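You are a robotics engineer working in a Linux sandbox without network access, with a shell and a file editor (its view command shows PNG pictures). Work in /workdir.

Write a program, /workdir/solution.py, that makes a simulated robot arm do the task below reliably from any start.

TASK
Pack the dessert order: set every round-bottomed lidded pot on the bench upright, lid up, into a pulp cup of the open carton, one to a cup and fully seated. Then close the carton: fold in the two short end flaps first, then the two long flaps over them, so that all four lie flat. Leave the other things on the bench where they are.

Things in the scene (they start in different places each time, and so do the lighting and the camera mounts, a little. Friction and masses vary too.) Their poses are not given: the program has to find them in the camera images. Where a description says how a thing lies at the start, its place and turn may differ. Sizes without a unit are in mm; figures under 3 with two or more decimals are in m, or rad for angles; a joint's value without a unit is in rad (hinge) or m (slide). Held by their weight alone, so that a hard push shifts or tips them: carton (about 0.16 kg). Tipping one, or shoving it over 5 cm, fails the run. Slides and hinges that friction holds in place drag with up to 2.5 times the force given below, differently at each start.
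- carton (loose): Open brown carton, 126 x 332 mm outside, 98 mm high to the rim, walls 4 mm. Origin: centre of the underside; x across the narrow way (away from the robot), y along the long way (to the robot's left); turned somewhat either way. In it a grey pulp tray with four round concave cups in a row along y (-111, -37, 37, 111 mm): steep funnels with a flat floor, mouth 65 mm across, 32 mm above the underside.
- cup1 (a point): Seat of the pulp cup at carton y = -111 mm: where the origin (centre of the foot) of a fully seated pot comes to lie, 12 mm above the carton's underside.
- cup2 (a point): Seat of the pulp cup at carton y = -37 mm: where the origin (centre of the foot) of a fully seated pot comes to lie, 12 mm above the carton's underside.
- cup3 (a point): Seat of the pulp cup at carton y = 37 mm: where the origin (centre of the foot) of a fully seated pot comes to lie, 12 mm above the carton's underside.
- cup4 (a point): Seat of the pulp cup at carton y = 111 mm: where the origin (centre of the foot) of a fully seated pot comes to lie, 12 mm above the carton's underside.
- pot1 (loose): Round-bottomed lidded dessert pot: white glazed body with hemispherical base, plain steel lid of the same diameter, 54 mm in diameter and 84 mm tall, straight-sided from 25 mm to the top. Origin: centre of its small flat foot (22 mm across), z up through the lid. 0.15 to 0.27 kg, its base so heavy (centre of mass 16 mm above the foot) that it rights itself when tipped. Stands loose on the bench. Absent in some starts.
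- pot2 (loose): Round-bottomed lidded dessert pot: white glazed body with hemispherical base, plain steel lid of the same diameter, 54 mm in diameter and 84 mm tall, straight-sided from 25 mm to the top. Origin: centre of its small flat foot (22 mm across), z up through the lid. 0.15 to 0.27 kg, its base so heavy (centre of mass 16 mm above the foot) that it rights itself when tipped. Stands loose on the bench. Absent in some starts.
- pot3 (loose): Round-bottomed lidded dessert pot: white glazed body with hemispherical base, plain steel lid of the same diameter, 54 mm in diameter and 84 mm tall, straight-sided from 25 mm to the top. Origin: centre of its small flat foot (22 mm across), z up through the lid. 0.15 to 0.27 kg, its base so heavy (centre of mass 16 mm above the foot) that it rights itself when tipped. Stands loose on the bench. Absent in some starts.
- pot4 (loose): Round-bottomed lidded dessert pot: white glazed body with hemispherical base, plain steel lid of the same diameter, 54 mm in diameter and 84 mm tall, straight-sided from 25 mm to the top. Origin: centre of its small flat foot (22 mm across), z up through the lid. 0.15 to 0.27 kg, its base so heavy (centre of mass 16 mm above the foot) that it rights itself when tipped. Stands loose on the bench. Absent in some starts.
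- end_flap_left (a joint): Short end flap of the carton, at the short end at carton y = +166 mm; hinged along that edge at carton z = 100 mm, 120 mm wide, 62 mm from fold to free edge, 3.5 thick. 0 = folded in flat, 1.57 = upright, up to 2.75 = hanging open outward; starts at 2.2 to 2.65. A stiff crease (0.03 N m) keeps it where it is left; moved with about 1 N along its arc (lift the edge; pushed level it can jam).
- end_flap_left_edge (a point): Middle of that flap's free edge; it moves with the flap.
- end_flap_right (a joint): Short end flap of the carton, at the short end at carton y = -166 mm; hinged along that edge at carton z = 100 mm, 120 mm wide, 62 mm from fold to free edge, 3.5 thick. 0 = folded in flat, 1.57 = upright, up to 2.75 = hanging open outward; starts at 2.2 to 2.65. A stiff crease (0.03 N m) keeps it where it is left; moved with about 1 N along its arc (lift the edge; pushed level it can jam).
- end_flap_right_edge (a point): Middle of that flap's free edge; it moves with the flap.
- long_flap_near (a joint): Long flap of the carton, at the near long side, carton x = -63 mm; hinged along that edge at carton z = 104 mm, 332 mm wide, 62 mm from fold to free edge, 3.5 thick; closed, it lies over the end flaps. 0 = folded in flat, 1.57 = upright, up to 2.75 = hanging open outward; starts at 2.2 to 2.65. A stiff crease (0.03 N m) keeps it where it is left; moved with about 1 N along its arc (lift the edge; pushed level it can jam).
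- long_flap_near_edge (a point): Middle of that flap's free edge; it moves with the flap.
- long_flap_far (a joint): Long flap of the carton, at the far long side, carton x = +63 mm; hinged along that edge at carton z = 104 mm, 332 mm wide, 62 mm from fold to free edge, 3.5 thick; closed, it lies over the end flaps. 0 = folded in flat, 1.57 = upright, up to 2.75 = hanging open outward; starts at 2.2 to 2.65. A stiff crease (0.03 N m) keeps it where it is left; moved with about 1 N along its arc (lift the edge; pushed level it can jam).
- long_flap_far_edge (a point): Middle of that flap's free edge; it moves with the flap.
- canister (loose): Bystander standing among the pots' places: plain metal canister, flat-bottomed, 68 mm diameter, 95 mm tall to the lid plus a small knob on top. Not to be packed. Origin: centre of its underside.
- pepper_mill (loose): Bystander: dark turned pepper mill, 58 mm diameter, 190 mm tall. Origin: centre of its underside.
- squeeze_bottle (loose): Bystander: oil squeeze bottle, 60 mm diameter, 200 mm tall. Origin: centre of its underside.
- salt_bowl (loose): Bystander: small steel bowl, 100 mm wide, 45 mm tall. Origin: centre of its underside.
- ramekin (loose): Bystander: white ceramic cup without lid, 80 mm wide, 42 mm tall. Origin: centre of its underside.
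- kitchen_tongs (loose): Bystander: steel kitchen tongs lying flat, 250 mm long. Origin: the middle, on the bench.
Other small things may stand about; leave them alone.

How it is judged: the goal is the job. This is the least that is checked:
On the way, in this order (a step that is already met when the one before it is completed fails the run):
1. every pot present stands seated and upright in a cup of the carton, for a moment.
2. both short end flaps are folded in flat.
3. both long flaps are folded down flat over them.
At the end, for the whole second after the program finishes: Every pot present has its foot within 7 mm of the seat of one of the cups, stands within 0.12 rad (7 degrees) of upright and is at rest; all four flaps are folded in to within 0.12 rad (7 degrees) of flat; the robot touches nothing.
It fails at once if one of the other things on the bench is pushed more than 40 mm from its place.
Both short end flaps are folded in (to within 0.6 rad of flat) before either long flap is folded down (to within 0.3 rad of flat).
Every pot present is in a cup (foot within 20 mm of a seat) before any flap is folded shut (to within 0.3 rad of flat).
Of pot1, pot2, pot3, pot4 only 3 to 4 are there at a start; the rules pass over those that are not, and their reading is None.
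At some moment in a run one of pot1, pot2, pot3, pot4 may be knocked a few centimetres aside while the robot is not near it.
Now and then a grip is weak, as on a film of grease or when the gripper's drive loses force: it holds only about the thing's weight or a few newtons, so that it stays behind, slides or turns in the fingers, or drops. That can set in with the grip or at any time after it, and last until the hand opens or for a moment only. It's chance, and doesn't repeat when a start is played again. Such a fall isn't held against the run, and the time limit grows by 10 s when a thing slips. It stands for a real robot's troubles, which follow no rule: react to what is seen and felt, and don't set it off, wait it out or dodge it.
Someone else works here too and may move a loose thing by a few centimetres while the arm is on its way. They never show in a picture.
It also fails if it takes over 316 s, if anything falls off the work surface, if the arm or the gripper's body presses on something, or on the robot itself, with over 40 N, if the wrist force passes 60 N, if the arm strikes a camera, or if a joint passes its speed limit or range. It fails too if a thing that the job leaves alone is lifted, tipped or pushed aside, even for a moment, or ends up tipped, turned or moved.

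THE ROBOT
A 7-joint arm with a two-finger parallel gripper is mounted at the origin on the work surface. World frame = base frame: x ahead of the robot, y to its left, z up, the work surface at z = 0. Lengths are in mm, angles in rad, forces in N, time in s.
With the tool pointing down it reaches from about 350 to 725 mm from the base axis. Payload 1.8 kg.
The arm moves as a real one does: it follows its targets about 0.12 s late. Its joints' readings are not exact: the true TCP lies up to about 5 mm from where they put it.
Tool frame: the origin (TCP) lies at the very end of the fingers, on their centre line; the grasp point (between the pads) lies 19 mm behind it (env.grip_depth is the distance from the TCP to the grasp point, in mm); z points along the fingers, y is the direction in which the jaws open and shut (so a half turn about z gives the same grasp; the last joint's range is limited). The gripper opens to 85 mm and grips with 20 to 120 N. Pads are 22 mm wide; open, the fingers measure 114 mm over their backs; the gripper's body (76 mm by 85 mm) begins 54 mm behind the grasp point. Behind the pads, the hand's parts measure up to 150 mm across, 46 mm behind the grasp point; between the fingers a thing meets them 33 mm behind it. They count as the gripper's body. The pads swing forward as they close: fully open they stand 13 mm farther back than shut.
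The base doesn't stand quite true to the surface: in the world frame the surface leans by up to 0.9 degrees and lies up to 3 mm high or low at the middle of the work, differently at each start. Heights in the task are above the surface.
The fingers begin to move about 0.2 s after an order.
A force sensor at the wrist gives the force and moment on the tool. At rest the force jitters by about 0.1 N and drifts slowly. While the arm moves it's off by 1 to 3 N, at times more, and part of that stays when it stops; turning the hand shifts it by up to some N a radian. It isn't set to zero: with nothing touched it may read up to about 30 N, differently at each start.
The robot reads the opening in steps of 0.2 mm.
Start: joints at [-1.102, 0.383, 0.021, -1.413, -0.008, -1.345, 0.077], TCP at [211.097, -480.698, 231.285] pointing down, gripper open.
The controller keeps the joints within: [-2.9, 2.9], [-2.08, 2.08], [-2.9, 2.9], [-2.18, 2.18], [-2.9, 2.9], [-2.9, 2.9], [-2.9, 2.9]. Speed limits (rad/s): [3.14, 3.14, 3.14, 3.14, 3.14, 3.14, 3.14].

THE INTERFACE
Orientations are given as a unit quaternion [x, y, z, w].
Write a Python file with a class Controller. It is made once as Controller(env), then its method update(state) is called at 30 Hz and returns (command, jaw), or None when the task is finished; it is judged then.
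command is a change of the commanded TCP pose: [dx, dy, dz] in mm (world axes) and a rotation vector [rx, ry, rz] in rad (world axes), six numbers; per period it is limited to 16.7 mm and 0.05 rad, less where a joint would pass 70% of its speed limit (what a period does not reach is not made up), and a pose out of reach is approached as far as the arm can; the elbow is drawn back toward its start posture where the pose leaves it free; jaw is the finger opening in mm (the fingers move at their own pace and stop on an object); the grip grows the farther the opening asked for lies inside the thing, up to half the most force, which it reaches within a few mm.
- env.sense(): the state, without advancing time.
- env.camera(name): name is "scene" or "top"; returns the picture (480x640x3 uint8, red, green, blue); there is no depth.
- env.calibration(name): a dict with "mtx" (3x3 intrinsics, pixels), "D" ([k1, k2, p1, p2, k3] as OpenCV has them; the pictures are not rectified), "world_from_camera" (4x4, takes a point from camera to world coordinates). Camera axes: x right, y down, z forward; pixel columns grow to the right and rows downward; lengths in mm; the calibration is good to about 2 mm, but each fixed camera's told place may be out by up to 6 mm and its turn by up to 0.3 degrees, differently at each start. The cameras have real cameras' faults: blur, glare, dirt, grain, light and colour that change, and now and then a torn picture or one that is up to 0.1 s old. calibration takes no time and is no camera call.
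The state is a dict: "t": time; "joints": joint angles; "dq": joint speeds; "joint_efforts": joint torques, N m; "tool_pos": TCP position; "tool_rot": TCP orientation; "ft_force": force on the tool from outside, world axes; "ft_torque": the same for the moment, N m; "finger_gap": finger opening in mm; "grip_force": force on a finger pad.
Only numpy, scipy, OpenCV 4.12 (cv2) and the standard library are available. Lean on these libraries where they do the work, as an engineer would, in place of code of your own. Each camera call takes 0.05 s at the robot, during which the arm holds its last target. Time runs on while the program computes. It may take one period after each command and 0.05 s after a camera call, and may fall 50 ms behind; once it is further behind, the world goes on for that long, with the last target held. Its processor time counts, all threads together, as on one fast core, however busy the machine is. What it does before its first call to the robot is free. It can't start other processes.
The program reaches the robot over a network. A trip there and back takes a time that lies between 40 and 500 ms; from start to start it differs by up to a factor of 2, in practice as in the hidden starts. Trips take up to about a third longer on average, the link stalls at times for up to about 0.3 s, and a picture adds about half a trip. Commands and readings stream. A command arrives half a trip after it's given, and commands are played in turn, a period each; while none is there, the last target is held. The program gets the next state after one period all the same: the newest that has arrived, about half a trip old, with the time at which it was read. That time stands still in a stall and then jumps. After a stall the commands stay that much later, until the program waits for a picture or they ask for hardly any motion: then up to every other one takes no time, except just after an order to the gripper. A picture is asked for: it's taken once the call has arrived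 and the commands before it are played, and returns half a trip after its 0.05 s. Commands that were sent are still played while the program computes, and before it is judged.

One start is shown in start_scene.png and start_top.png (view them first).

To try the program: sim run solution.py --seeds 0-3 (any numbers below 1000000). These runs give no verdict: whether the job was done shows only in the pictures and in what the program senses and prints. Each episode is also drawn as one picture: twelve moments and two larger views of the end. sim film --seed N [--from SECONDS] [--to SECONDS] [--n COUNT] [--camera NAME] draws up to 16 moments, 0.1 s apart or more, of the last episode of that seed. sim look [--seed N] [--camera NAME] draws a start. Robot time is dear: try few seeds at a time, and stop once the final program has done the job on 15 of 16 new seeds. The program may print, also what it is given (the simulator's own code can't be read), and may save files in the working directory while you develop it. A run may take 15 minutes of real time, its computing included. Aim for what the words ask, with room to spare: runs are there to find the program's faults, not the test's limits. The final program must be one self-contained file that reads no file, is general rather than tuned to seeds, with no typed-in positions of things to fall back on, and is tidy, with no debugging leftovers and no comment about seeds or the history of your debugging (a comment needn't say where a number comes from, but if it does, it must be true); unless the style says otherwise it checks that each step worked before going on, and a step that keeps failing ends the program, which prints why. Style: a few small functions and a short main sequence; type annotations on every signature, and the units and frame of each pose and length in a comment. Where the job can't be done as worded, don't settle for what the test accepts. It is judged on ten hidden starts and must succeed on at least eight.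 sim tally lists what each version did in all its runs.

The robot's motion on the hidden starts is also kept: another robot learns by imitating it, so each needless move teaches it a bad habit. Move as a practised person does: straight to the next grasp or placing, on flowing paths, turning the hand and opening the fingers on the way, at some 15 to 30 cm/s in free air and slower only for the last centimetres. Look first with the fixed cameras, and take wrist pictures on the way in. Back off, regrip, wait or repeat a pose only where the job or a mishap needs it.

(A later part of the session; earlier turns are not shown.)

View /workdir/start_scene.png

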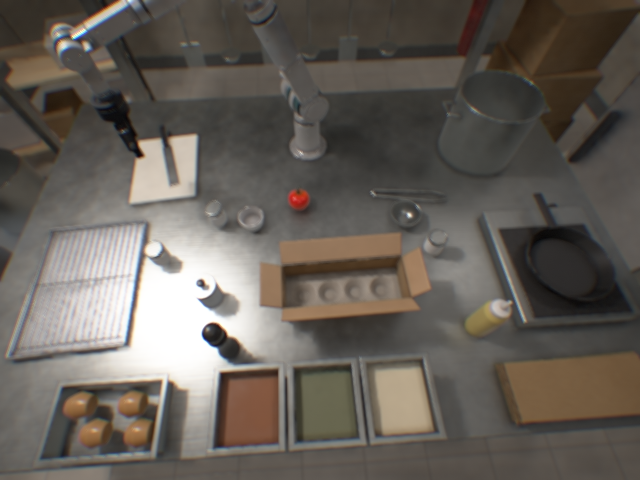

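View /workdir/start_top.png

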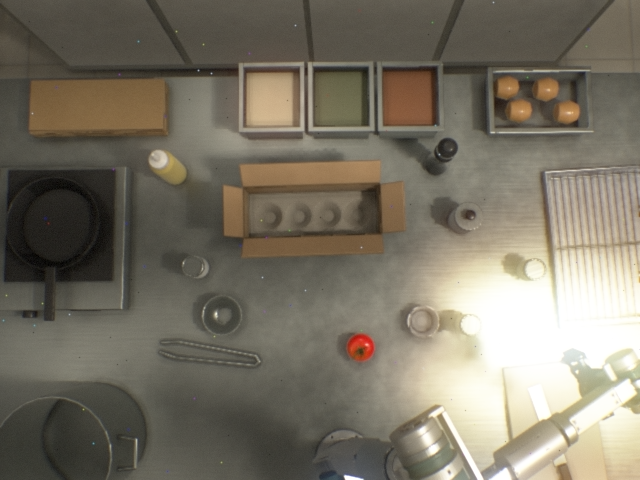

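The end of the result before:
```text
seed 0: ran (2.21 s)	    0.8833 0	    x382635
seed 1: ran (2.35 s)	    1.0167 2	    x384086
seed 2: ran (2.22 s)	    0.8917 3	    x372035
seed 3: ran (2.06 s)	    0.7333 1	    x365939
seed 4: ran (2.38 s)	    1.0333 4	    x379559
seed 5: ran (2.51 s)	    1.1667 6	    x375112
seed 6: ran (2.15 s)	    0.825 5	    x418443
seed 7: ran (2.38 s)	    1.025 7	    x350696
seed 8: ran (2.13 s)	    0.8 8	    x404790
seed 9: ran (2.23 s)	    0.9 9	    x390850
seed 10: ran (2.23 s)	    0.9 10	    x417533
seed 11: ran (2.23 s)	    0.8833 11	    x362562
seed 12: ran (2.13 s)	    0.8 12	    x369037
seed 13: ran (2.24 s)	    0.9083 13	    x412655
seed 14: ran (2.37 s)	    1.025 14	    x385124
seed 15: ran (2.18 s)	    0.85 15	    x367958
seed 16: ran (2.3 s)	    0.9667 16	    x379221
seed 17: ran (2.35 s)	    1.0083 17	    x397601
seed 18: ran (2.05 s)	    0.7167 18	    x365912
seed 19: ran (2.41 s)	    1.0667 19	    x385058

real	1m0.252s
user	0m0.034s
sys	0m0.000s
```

```bash
cd /workdir; cat > ren.py <<'E'
import re,os,sys
t=open(sys.argv[1]).read()
for s,x in zip(re.findall(r'^seed (\d+)',t,re.M),re.findall(r'^\s+(x\d+)$',t,re.M)):
    os.rename(f'data/{x}.pkl',f'data/s{s}.pkl')
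E
python3 ren.py probe.log
cat > mont.py <<'E'
import pickle,cv2,numpy as np,sys
def load(s): return pickle.load(open(f'data/s{s}.pkl','rb'))
if __name__=='__main__':
  for g in range(5):
    rows=[]
    for s in range(g*4,g*4+4):
        d=load(s)
        a=np.mean(d['top'],0).astype(np.uint8)[110:390,90:590]; b=np.mean(d['scene'],0).astype(np.uint8)[150:390,110:520]
        a=cv2.resize(a,(900,504),interpolation=cv2.INTER_CUBIC); b=cv2.resize(b,(861,504),interpolation=cv2.INTER_CUBIC)
        r=np.hstack([a,b]); cv2.putText(r,str(s),(5,25),0,1,(255,0,0),2); rows.append(r)
    cv2.imwrite(f'pics/m{g}.png',np.vstack(rows)[...,::-1])
E
python3 mont.py
```

View /workdir/pics/m0.png

View /workdir/pics/m1.png

View /workdir/pics/m2.png

View /workdir/pics/m3.png

View /workdir/pics/m4.png

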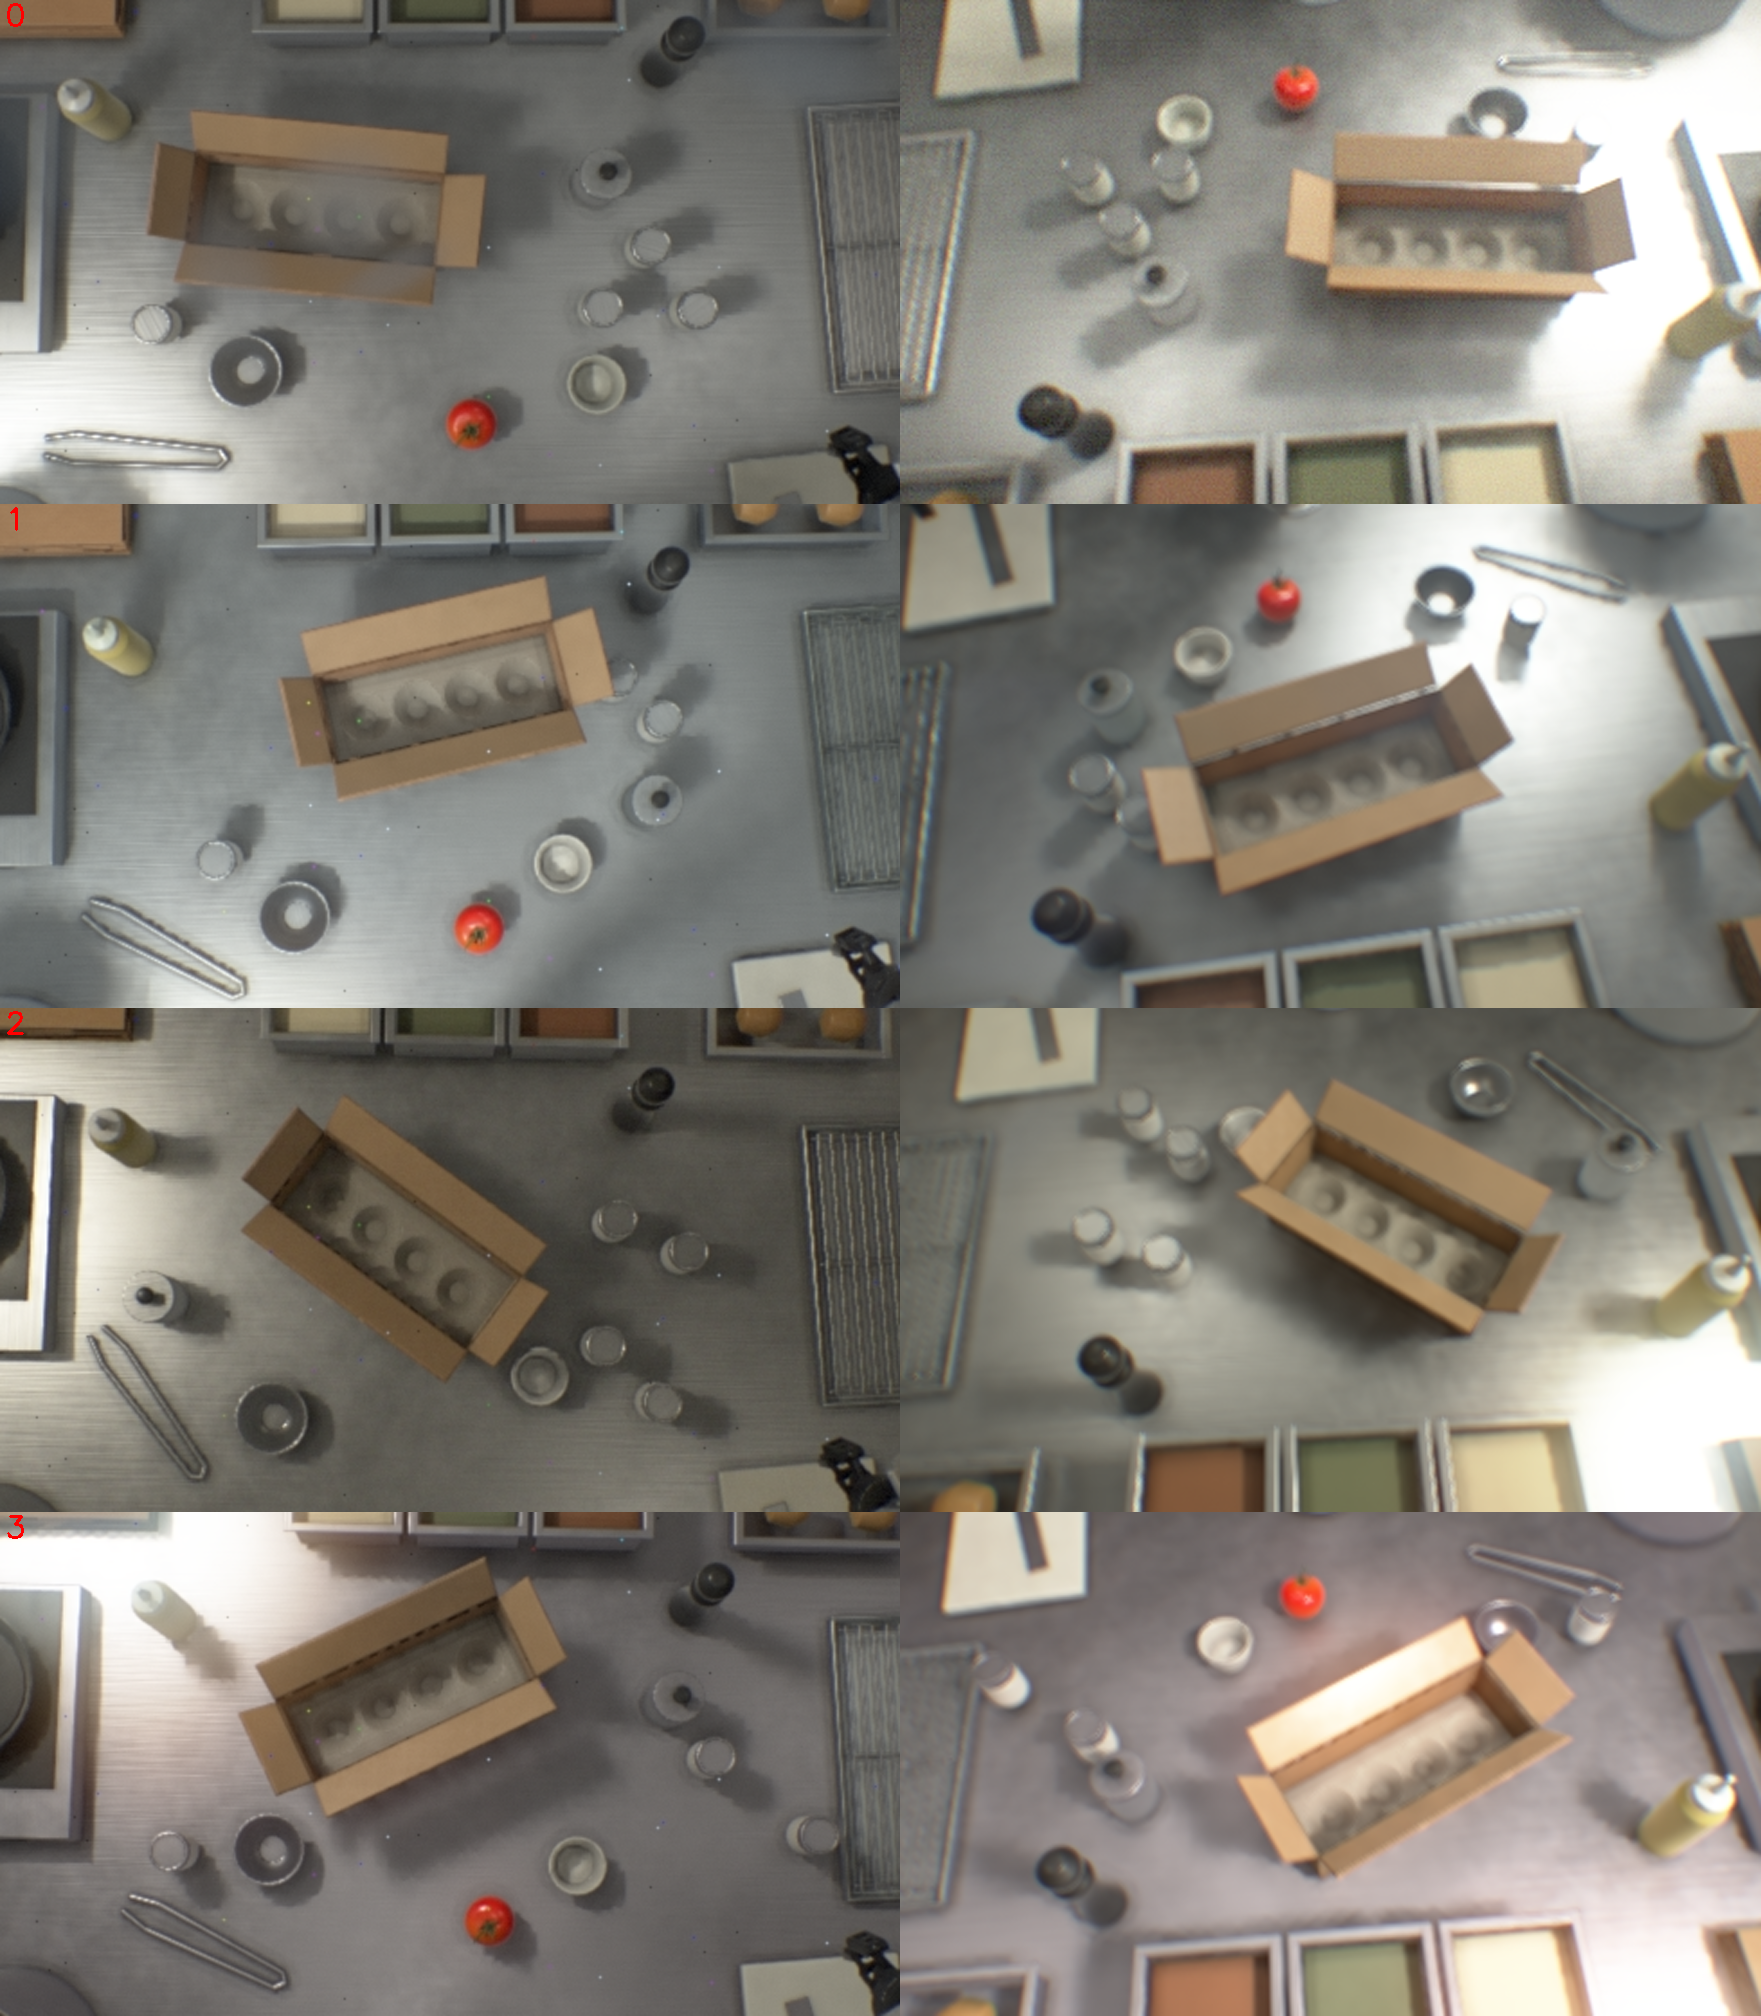

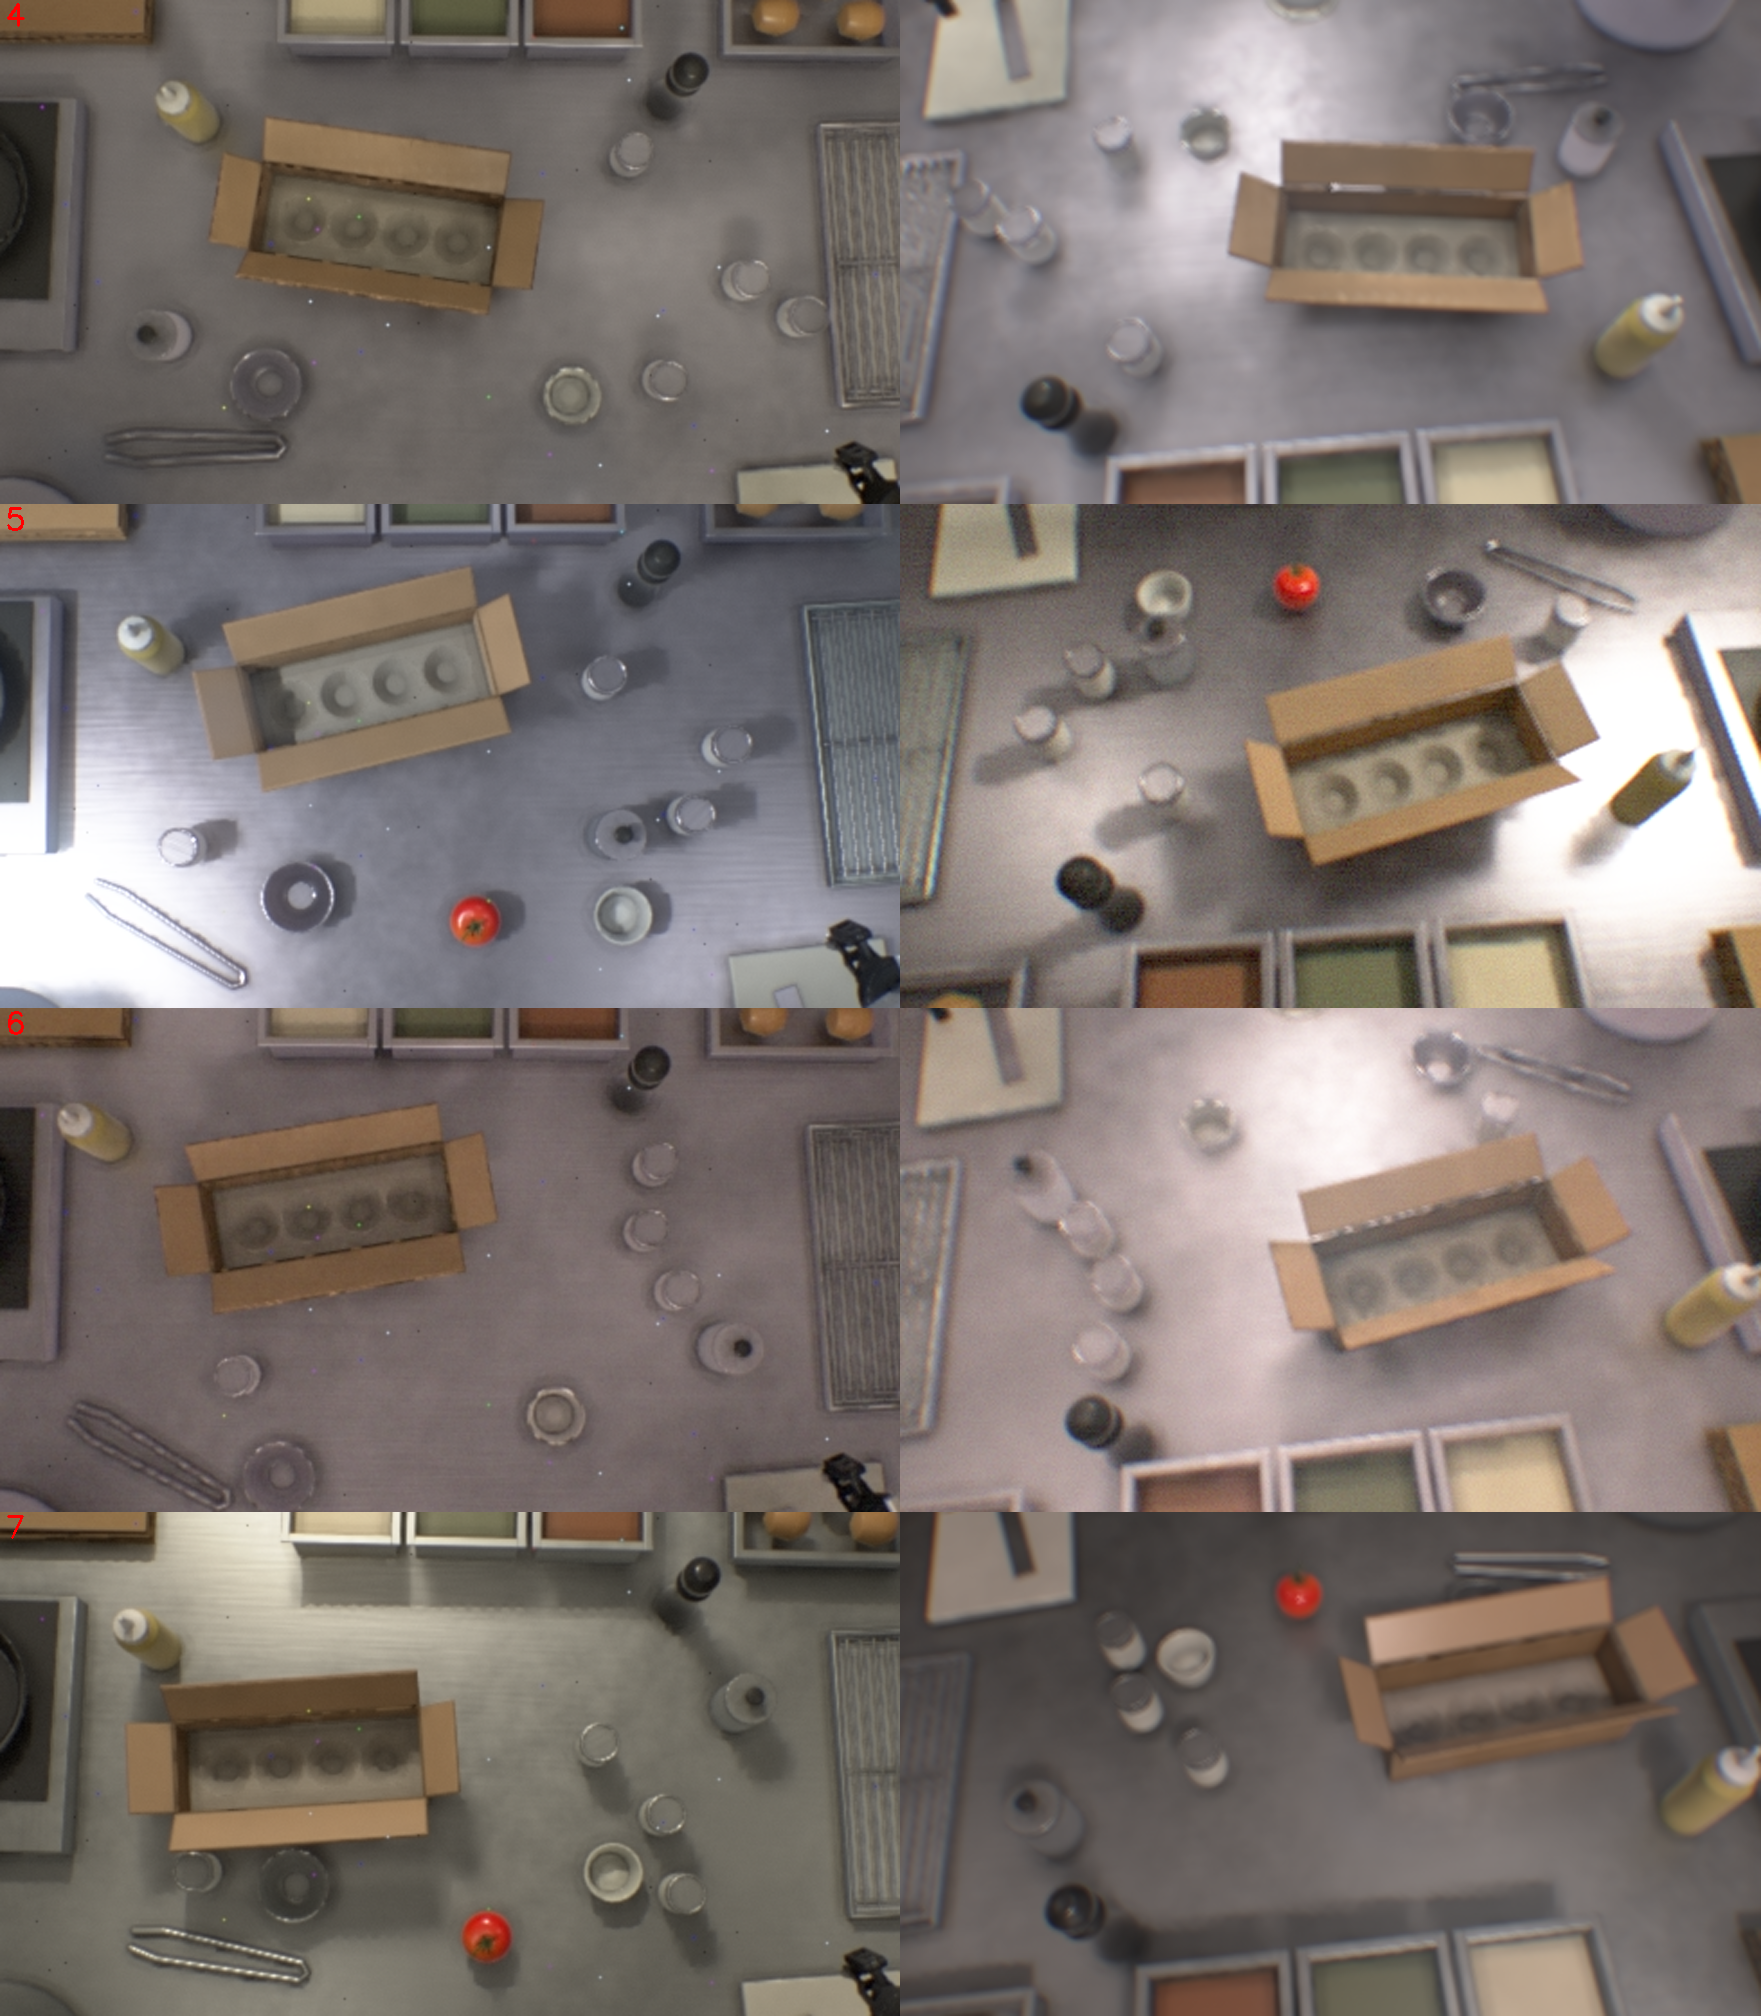

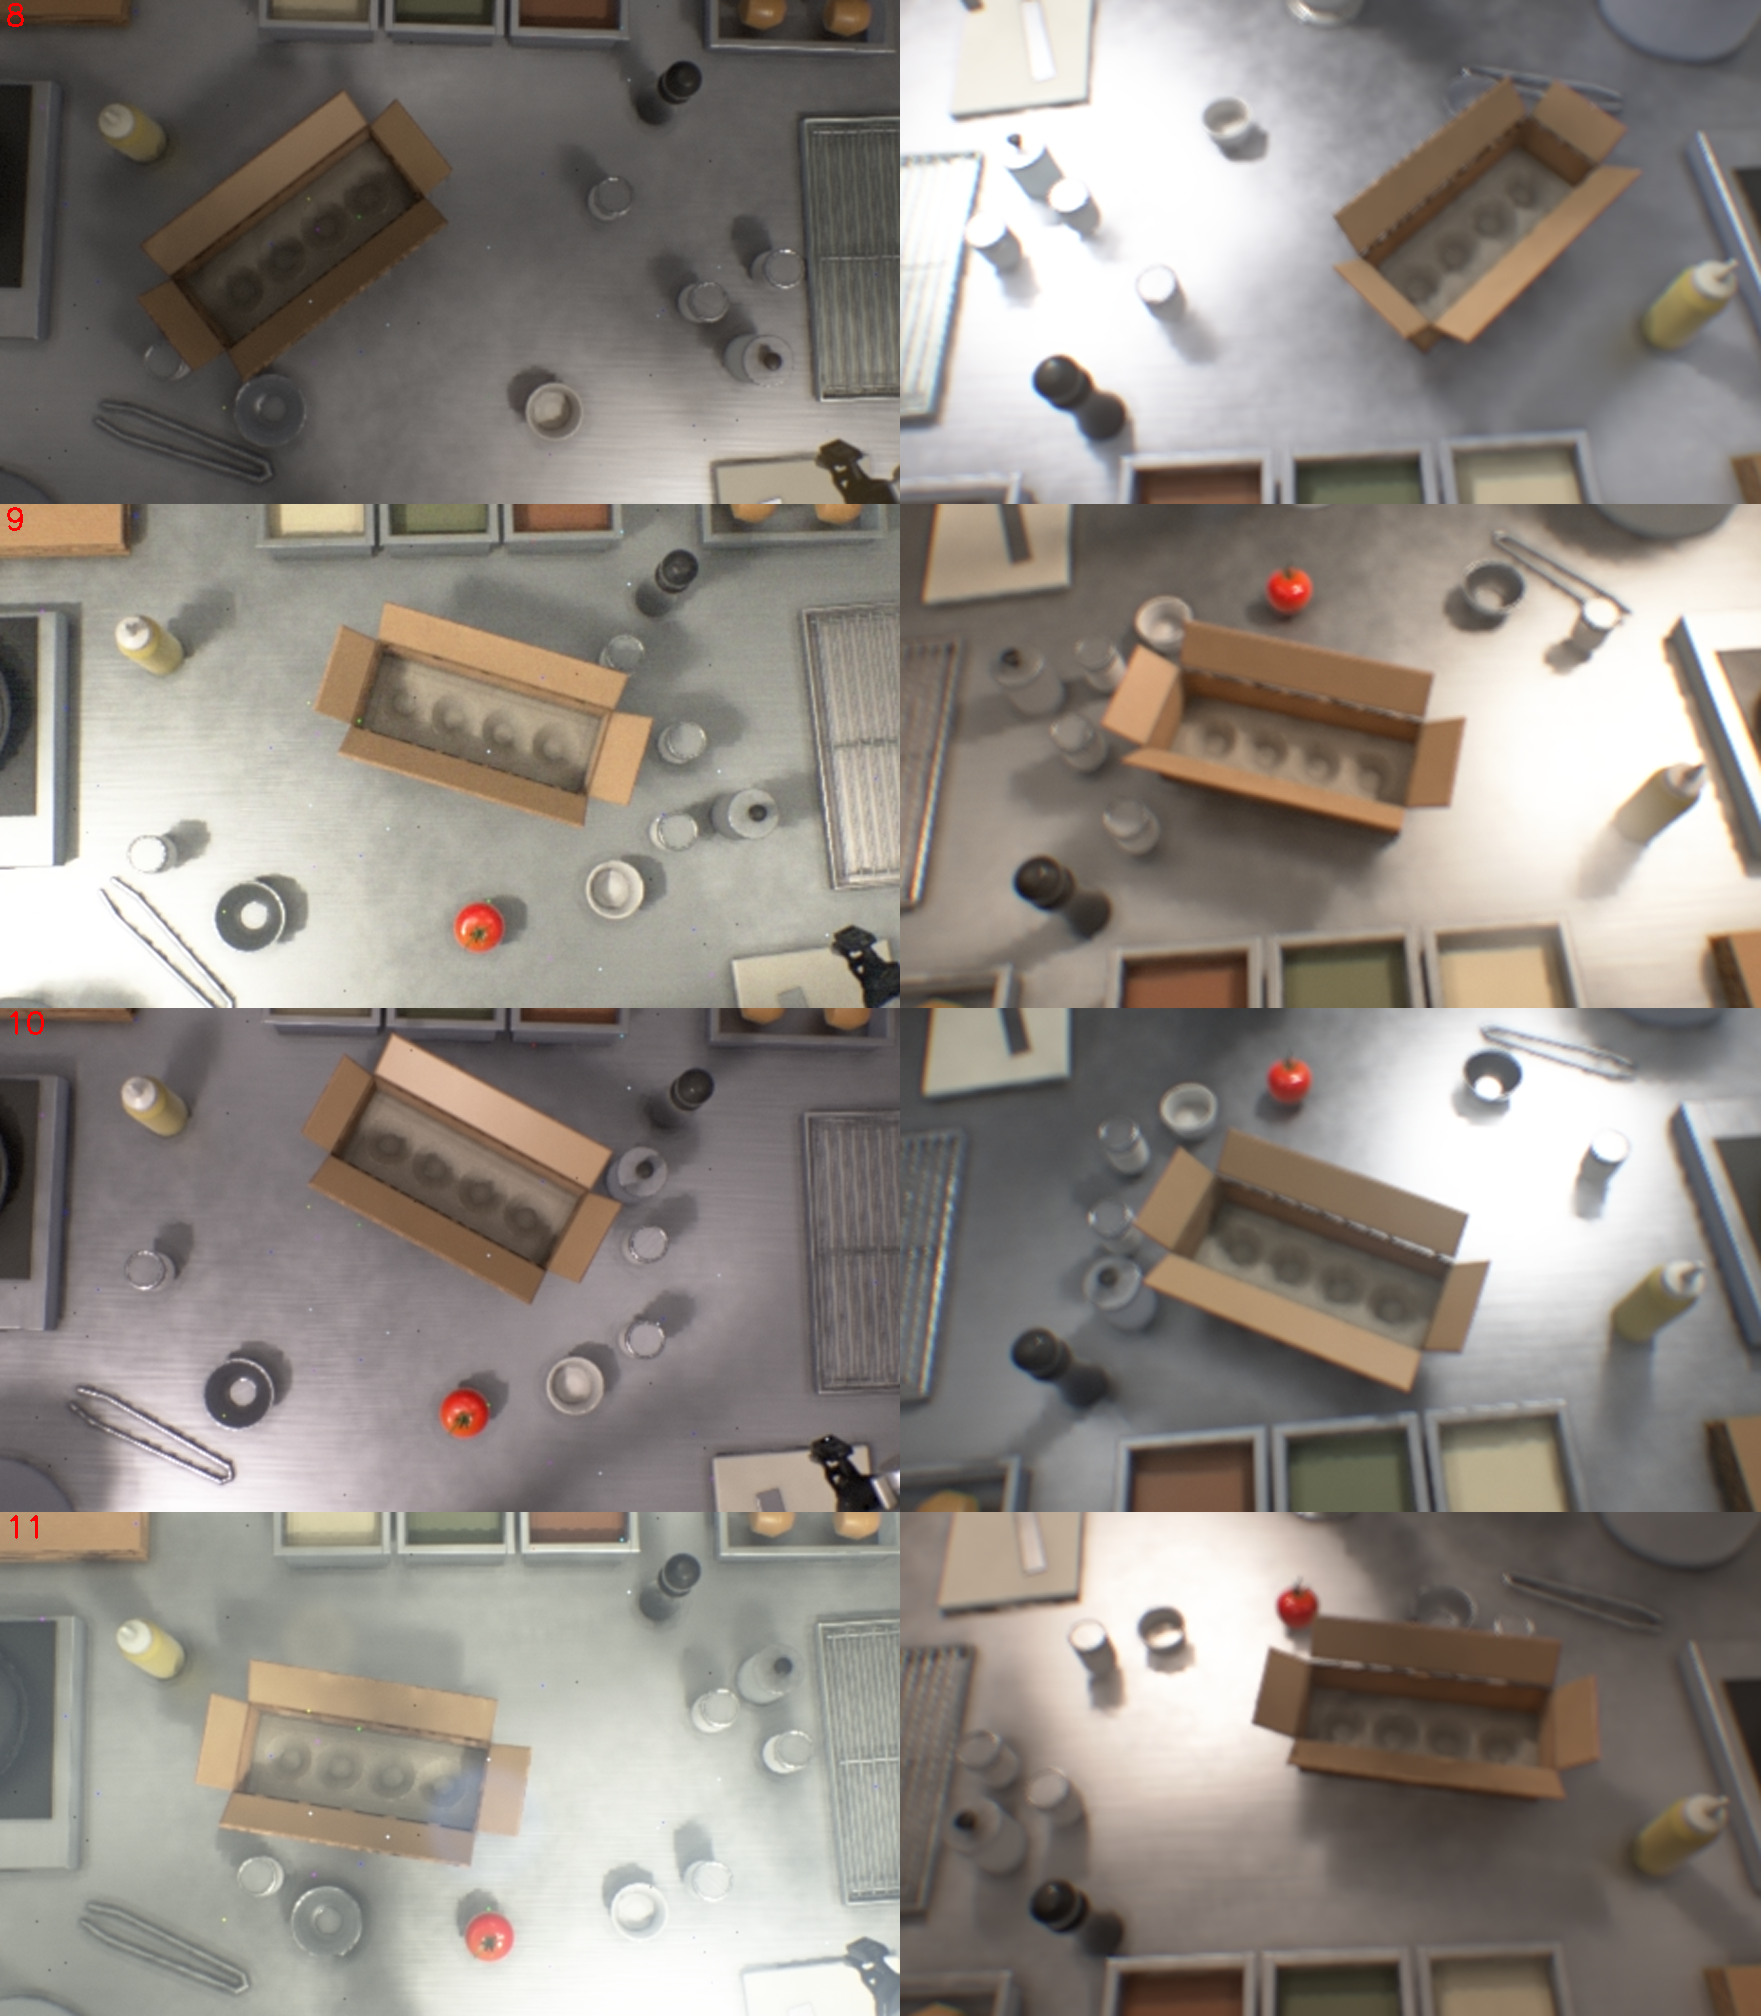

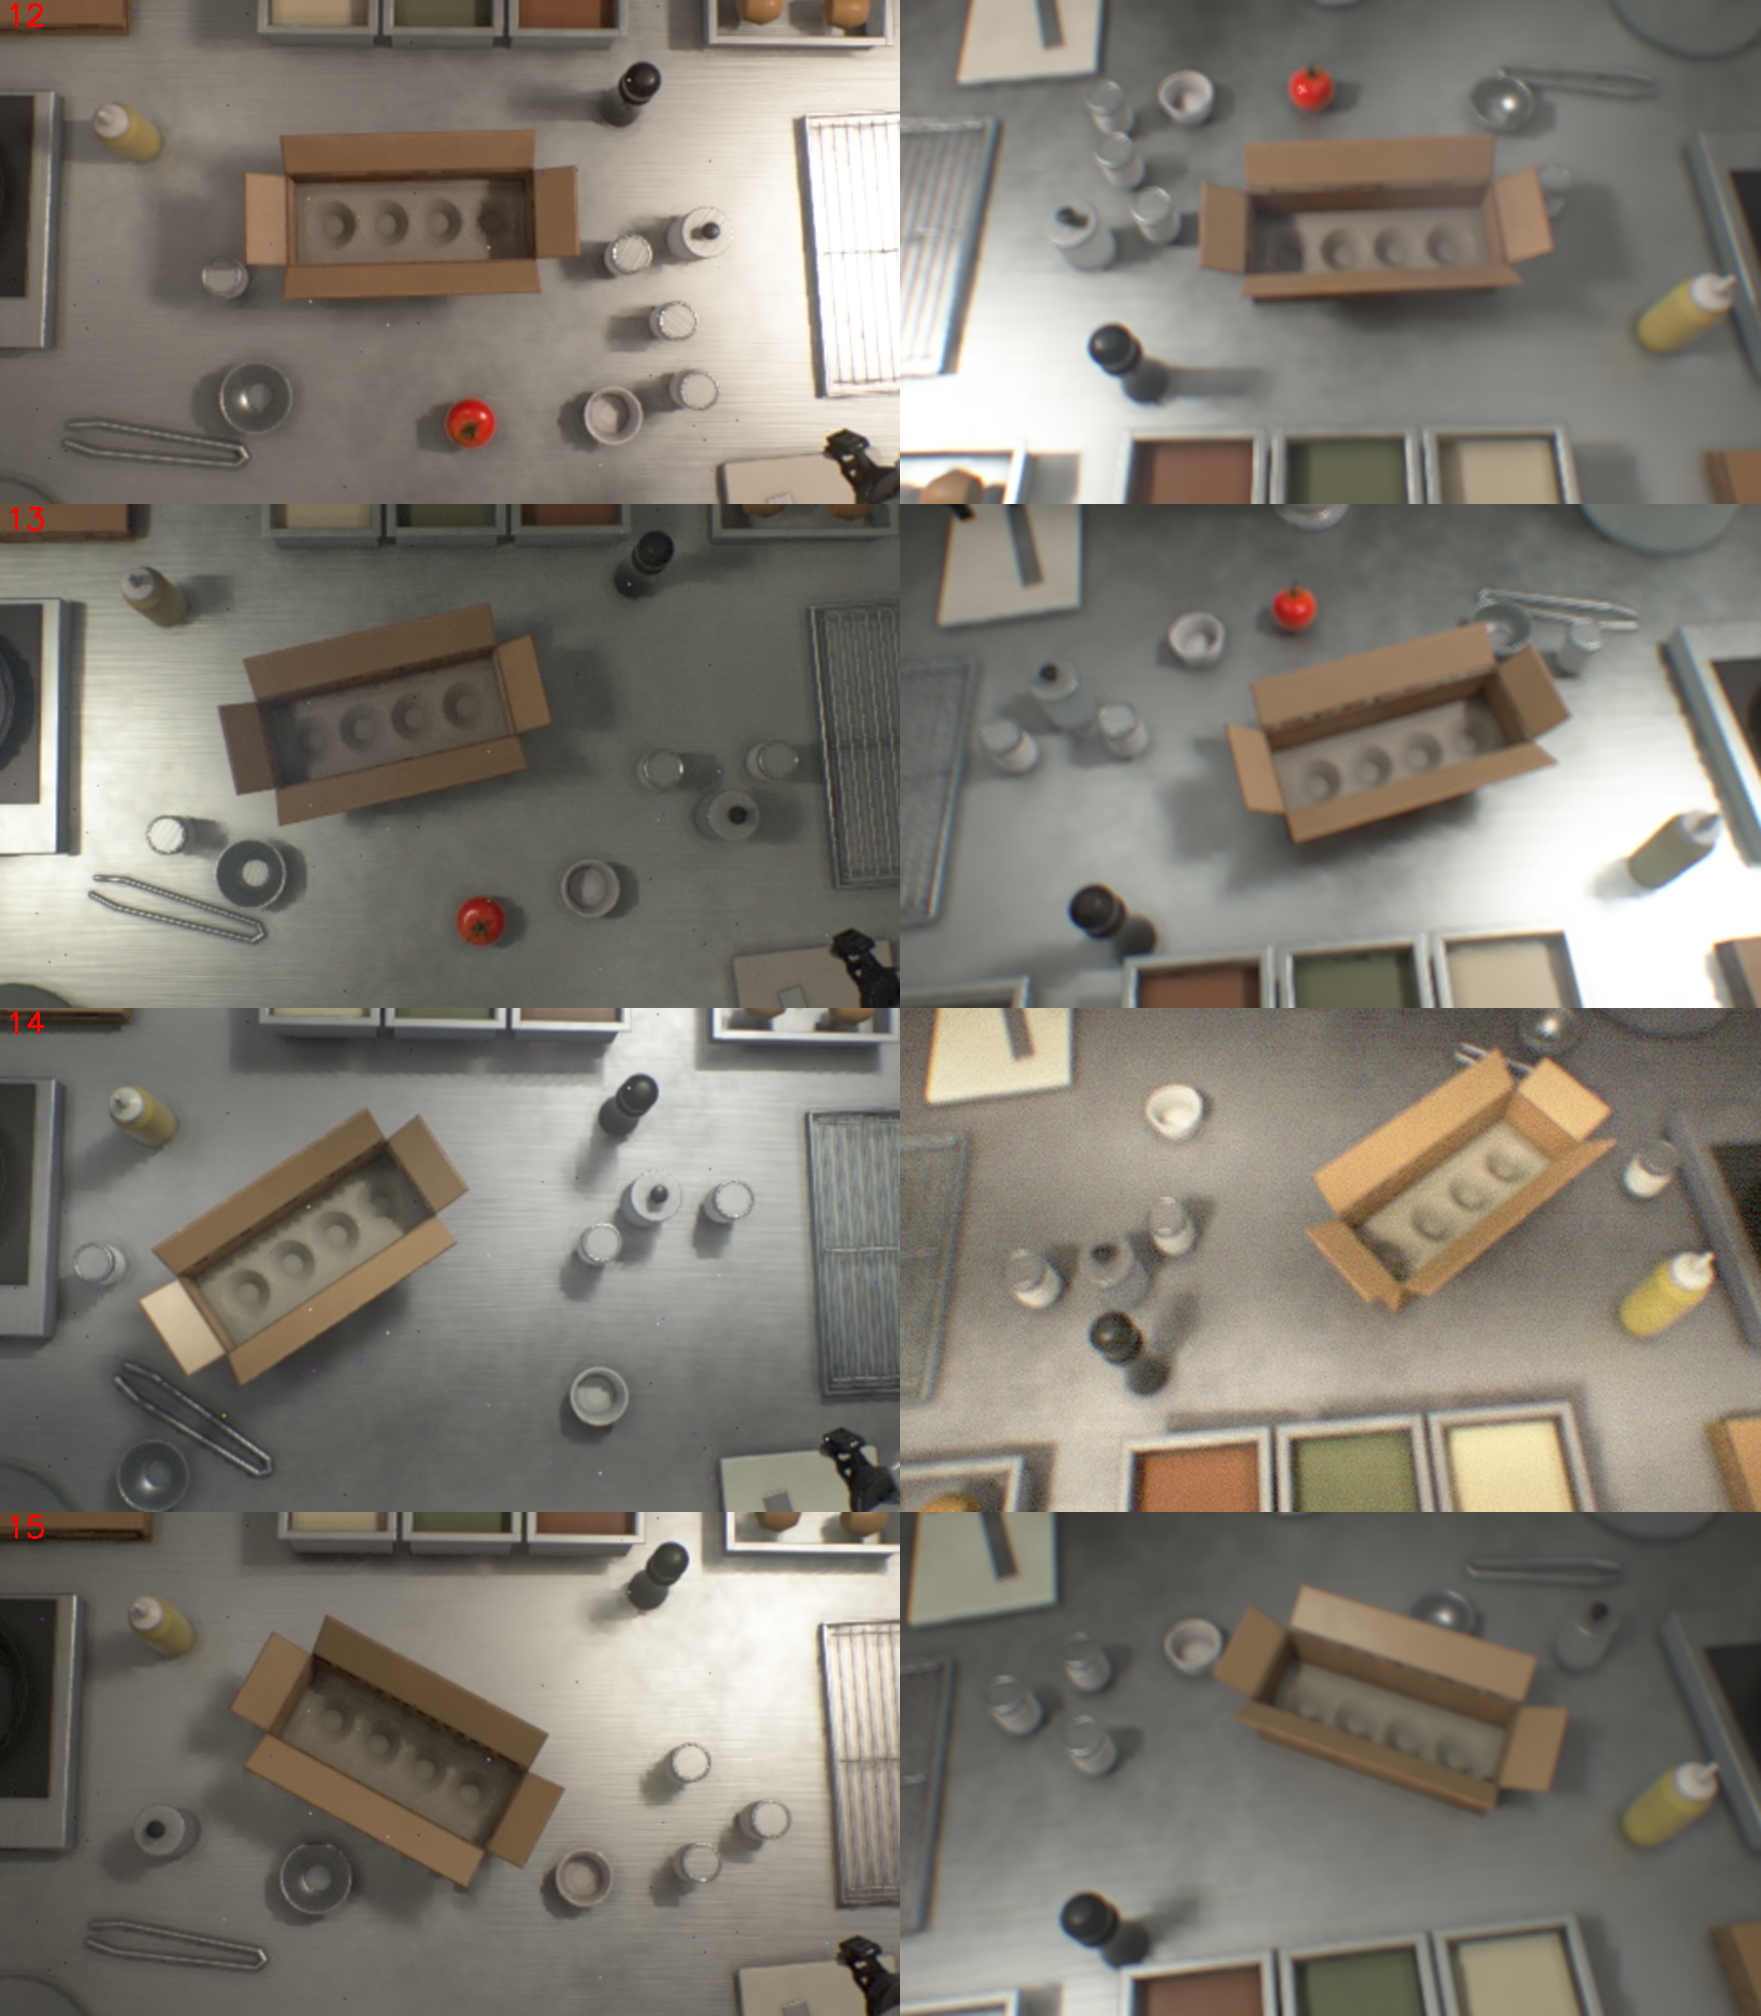

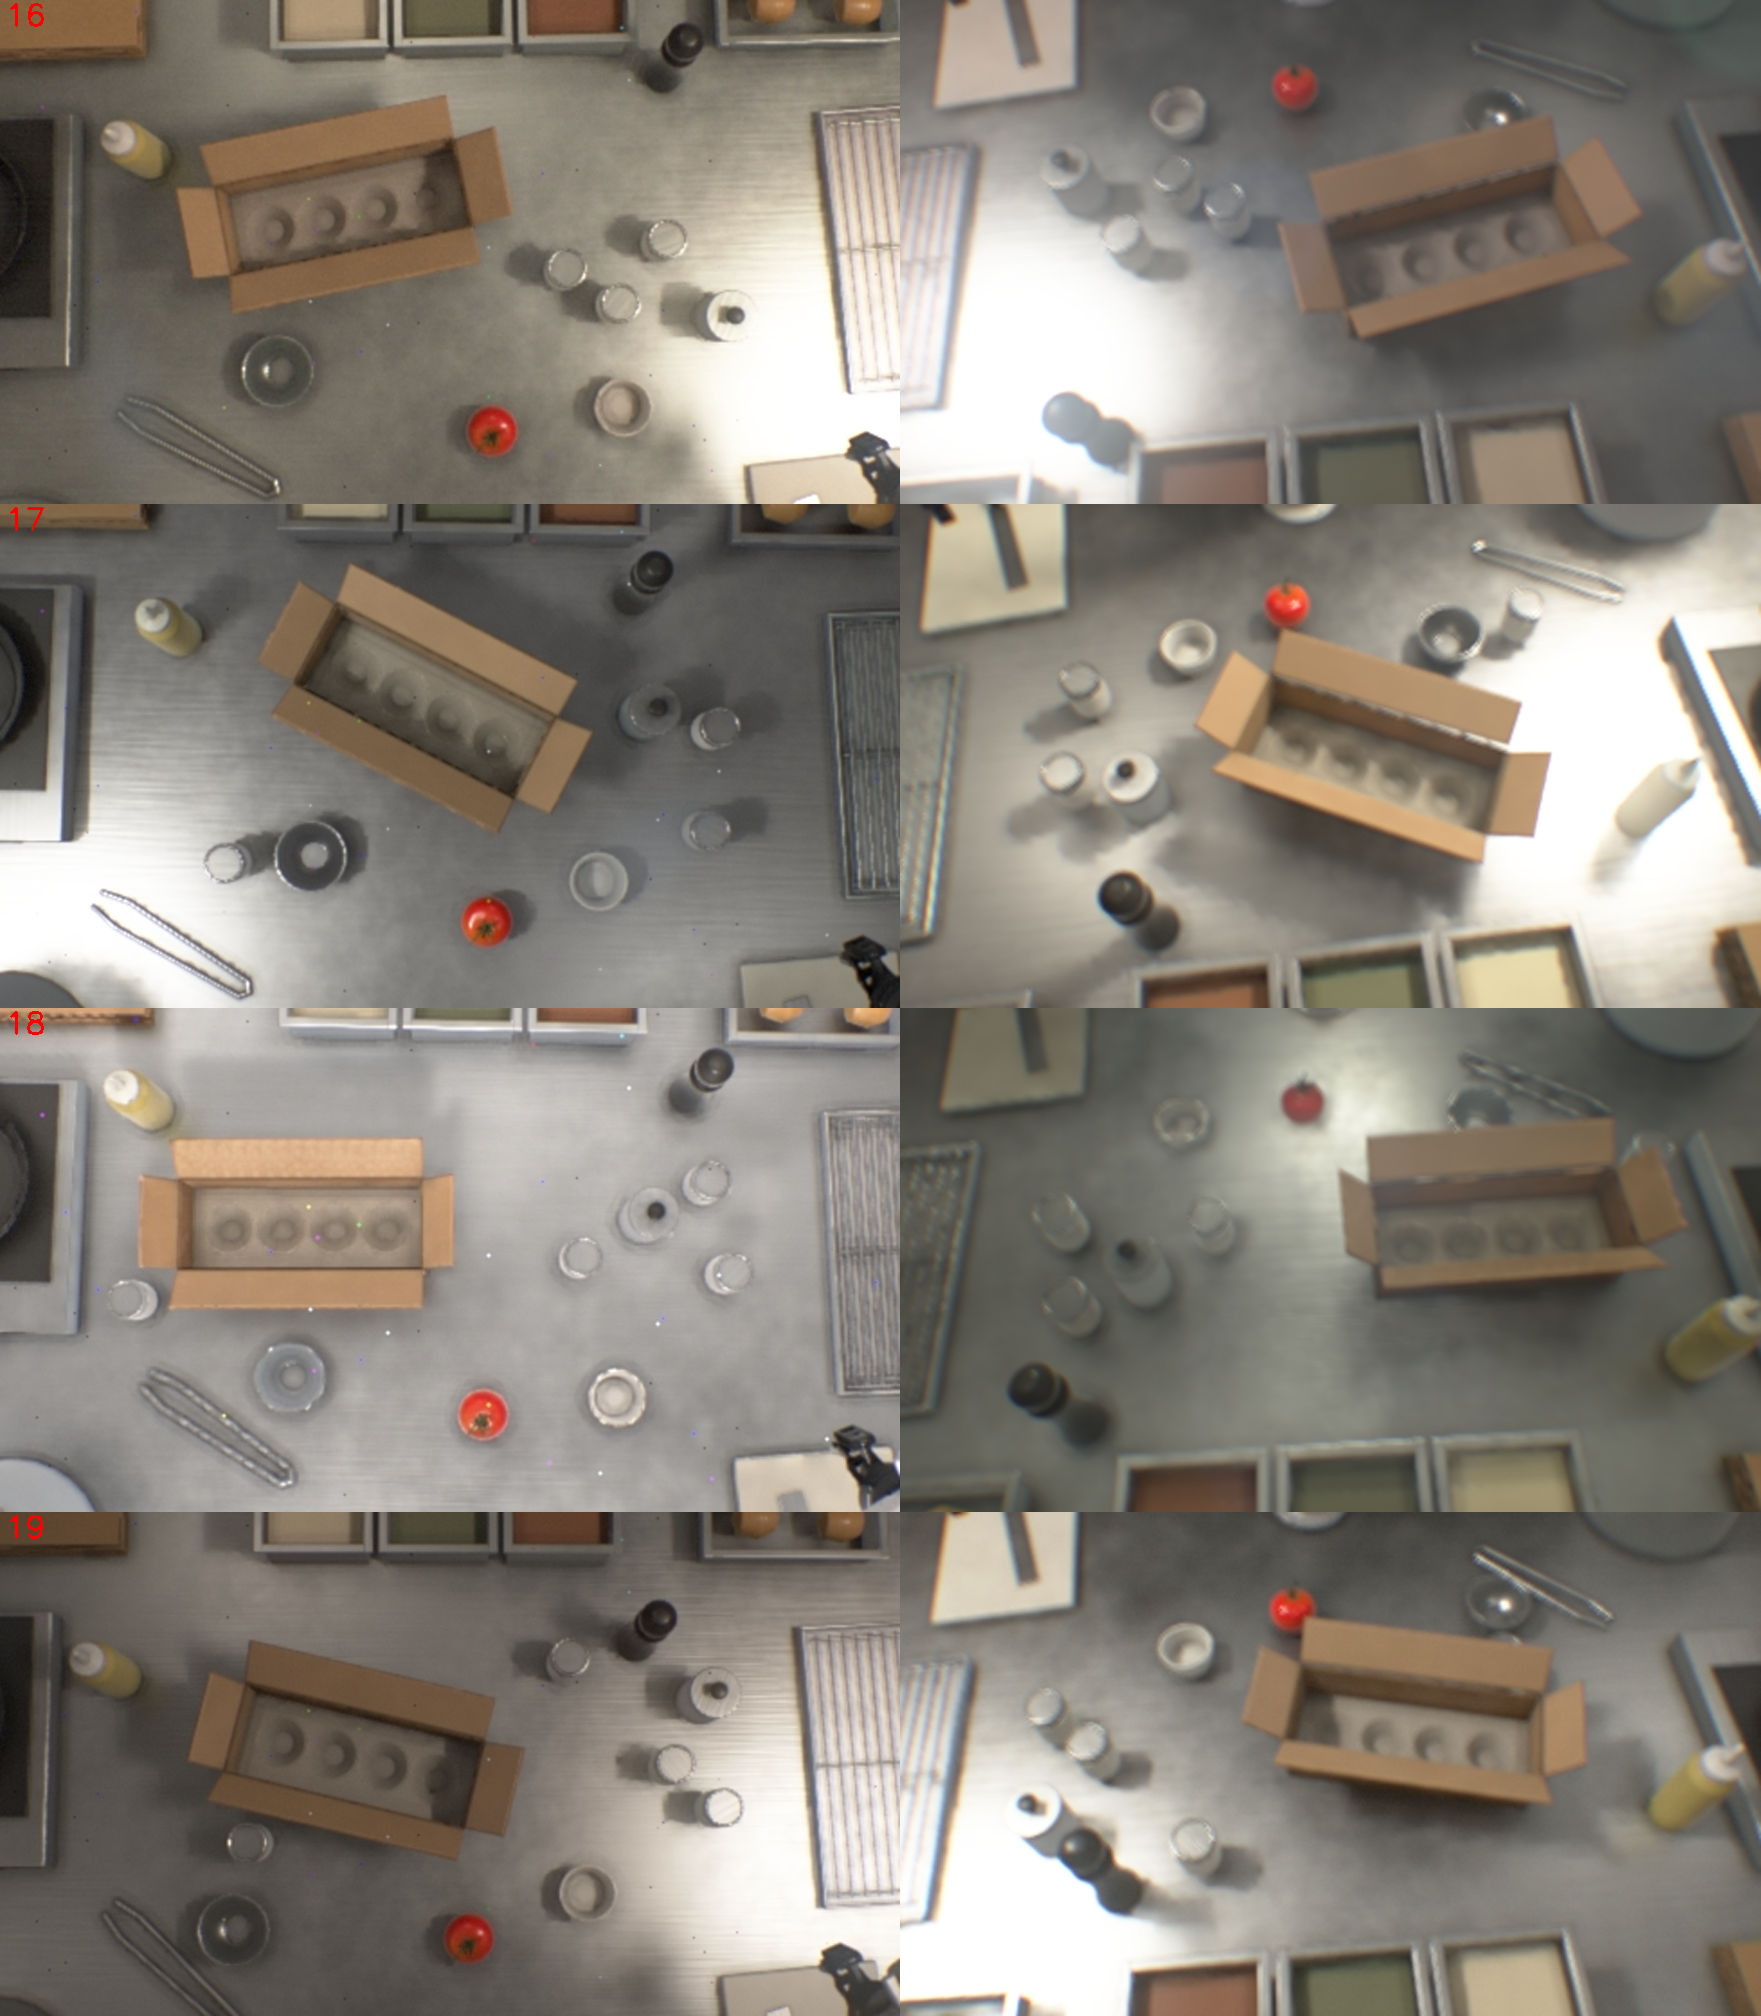

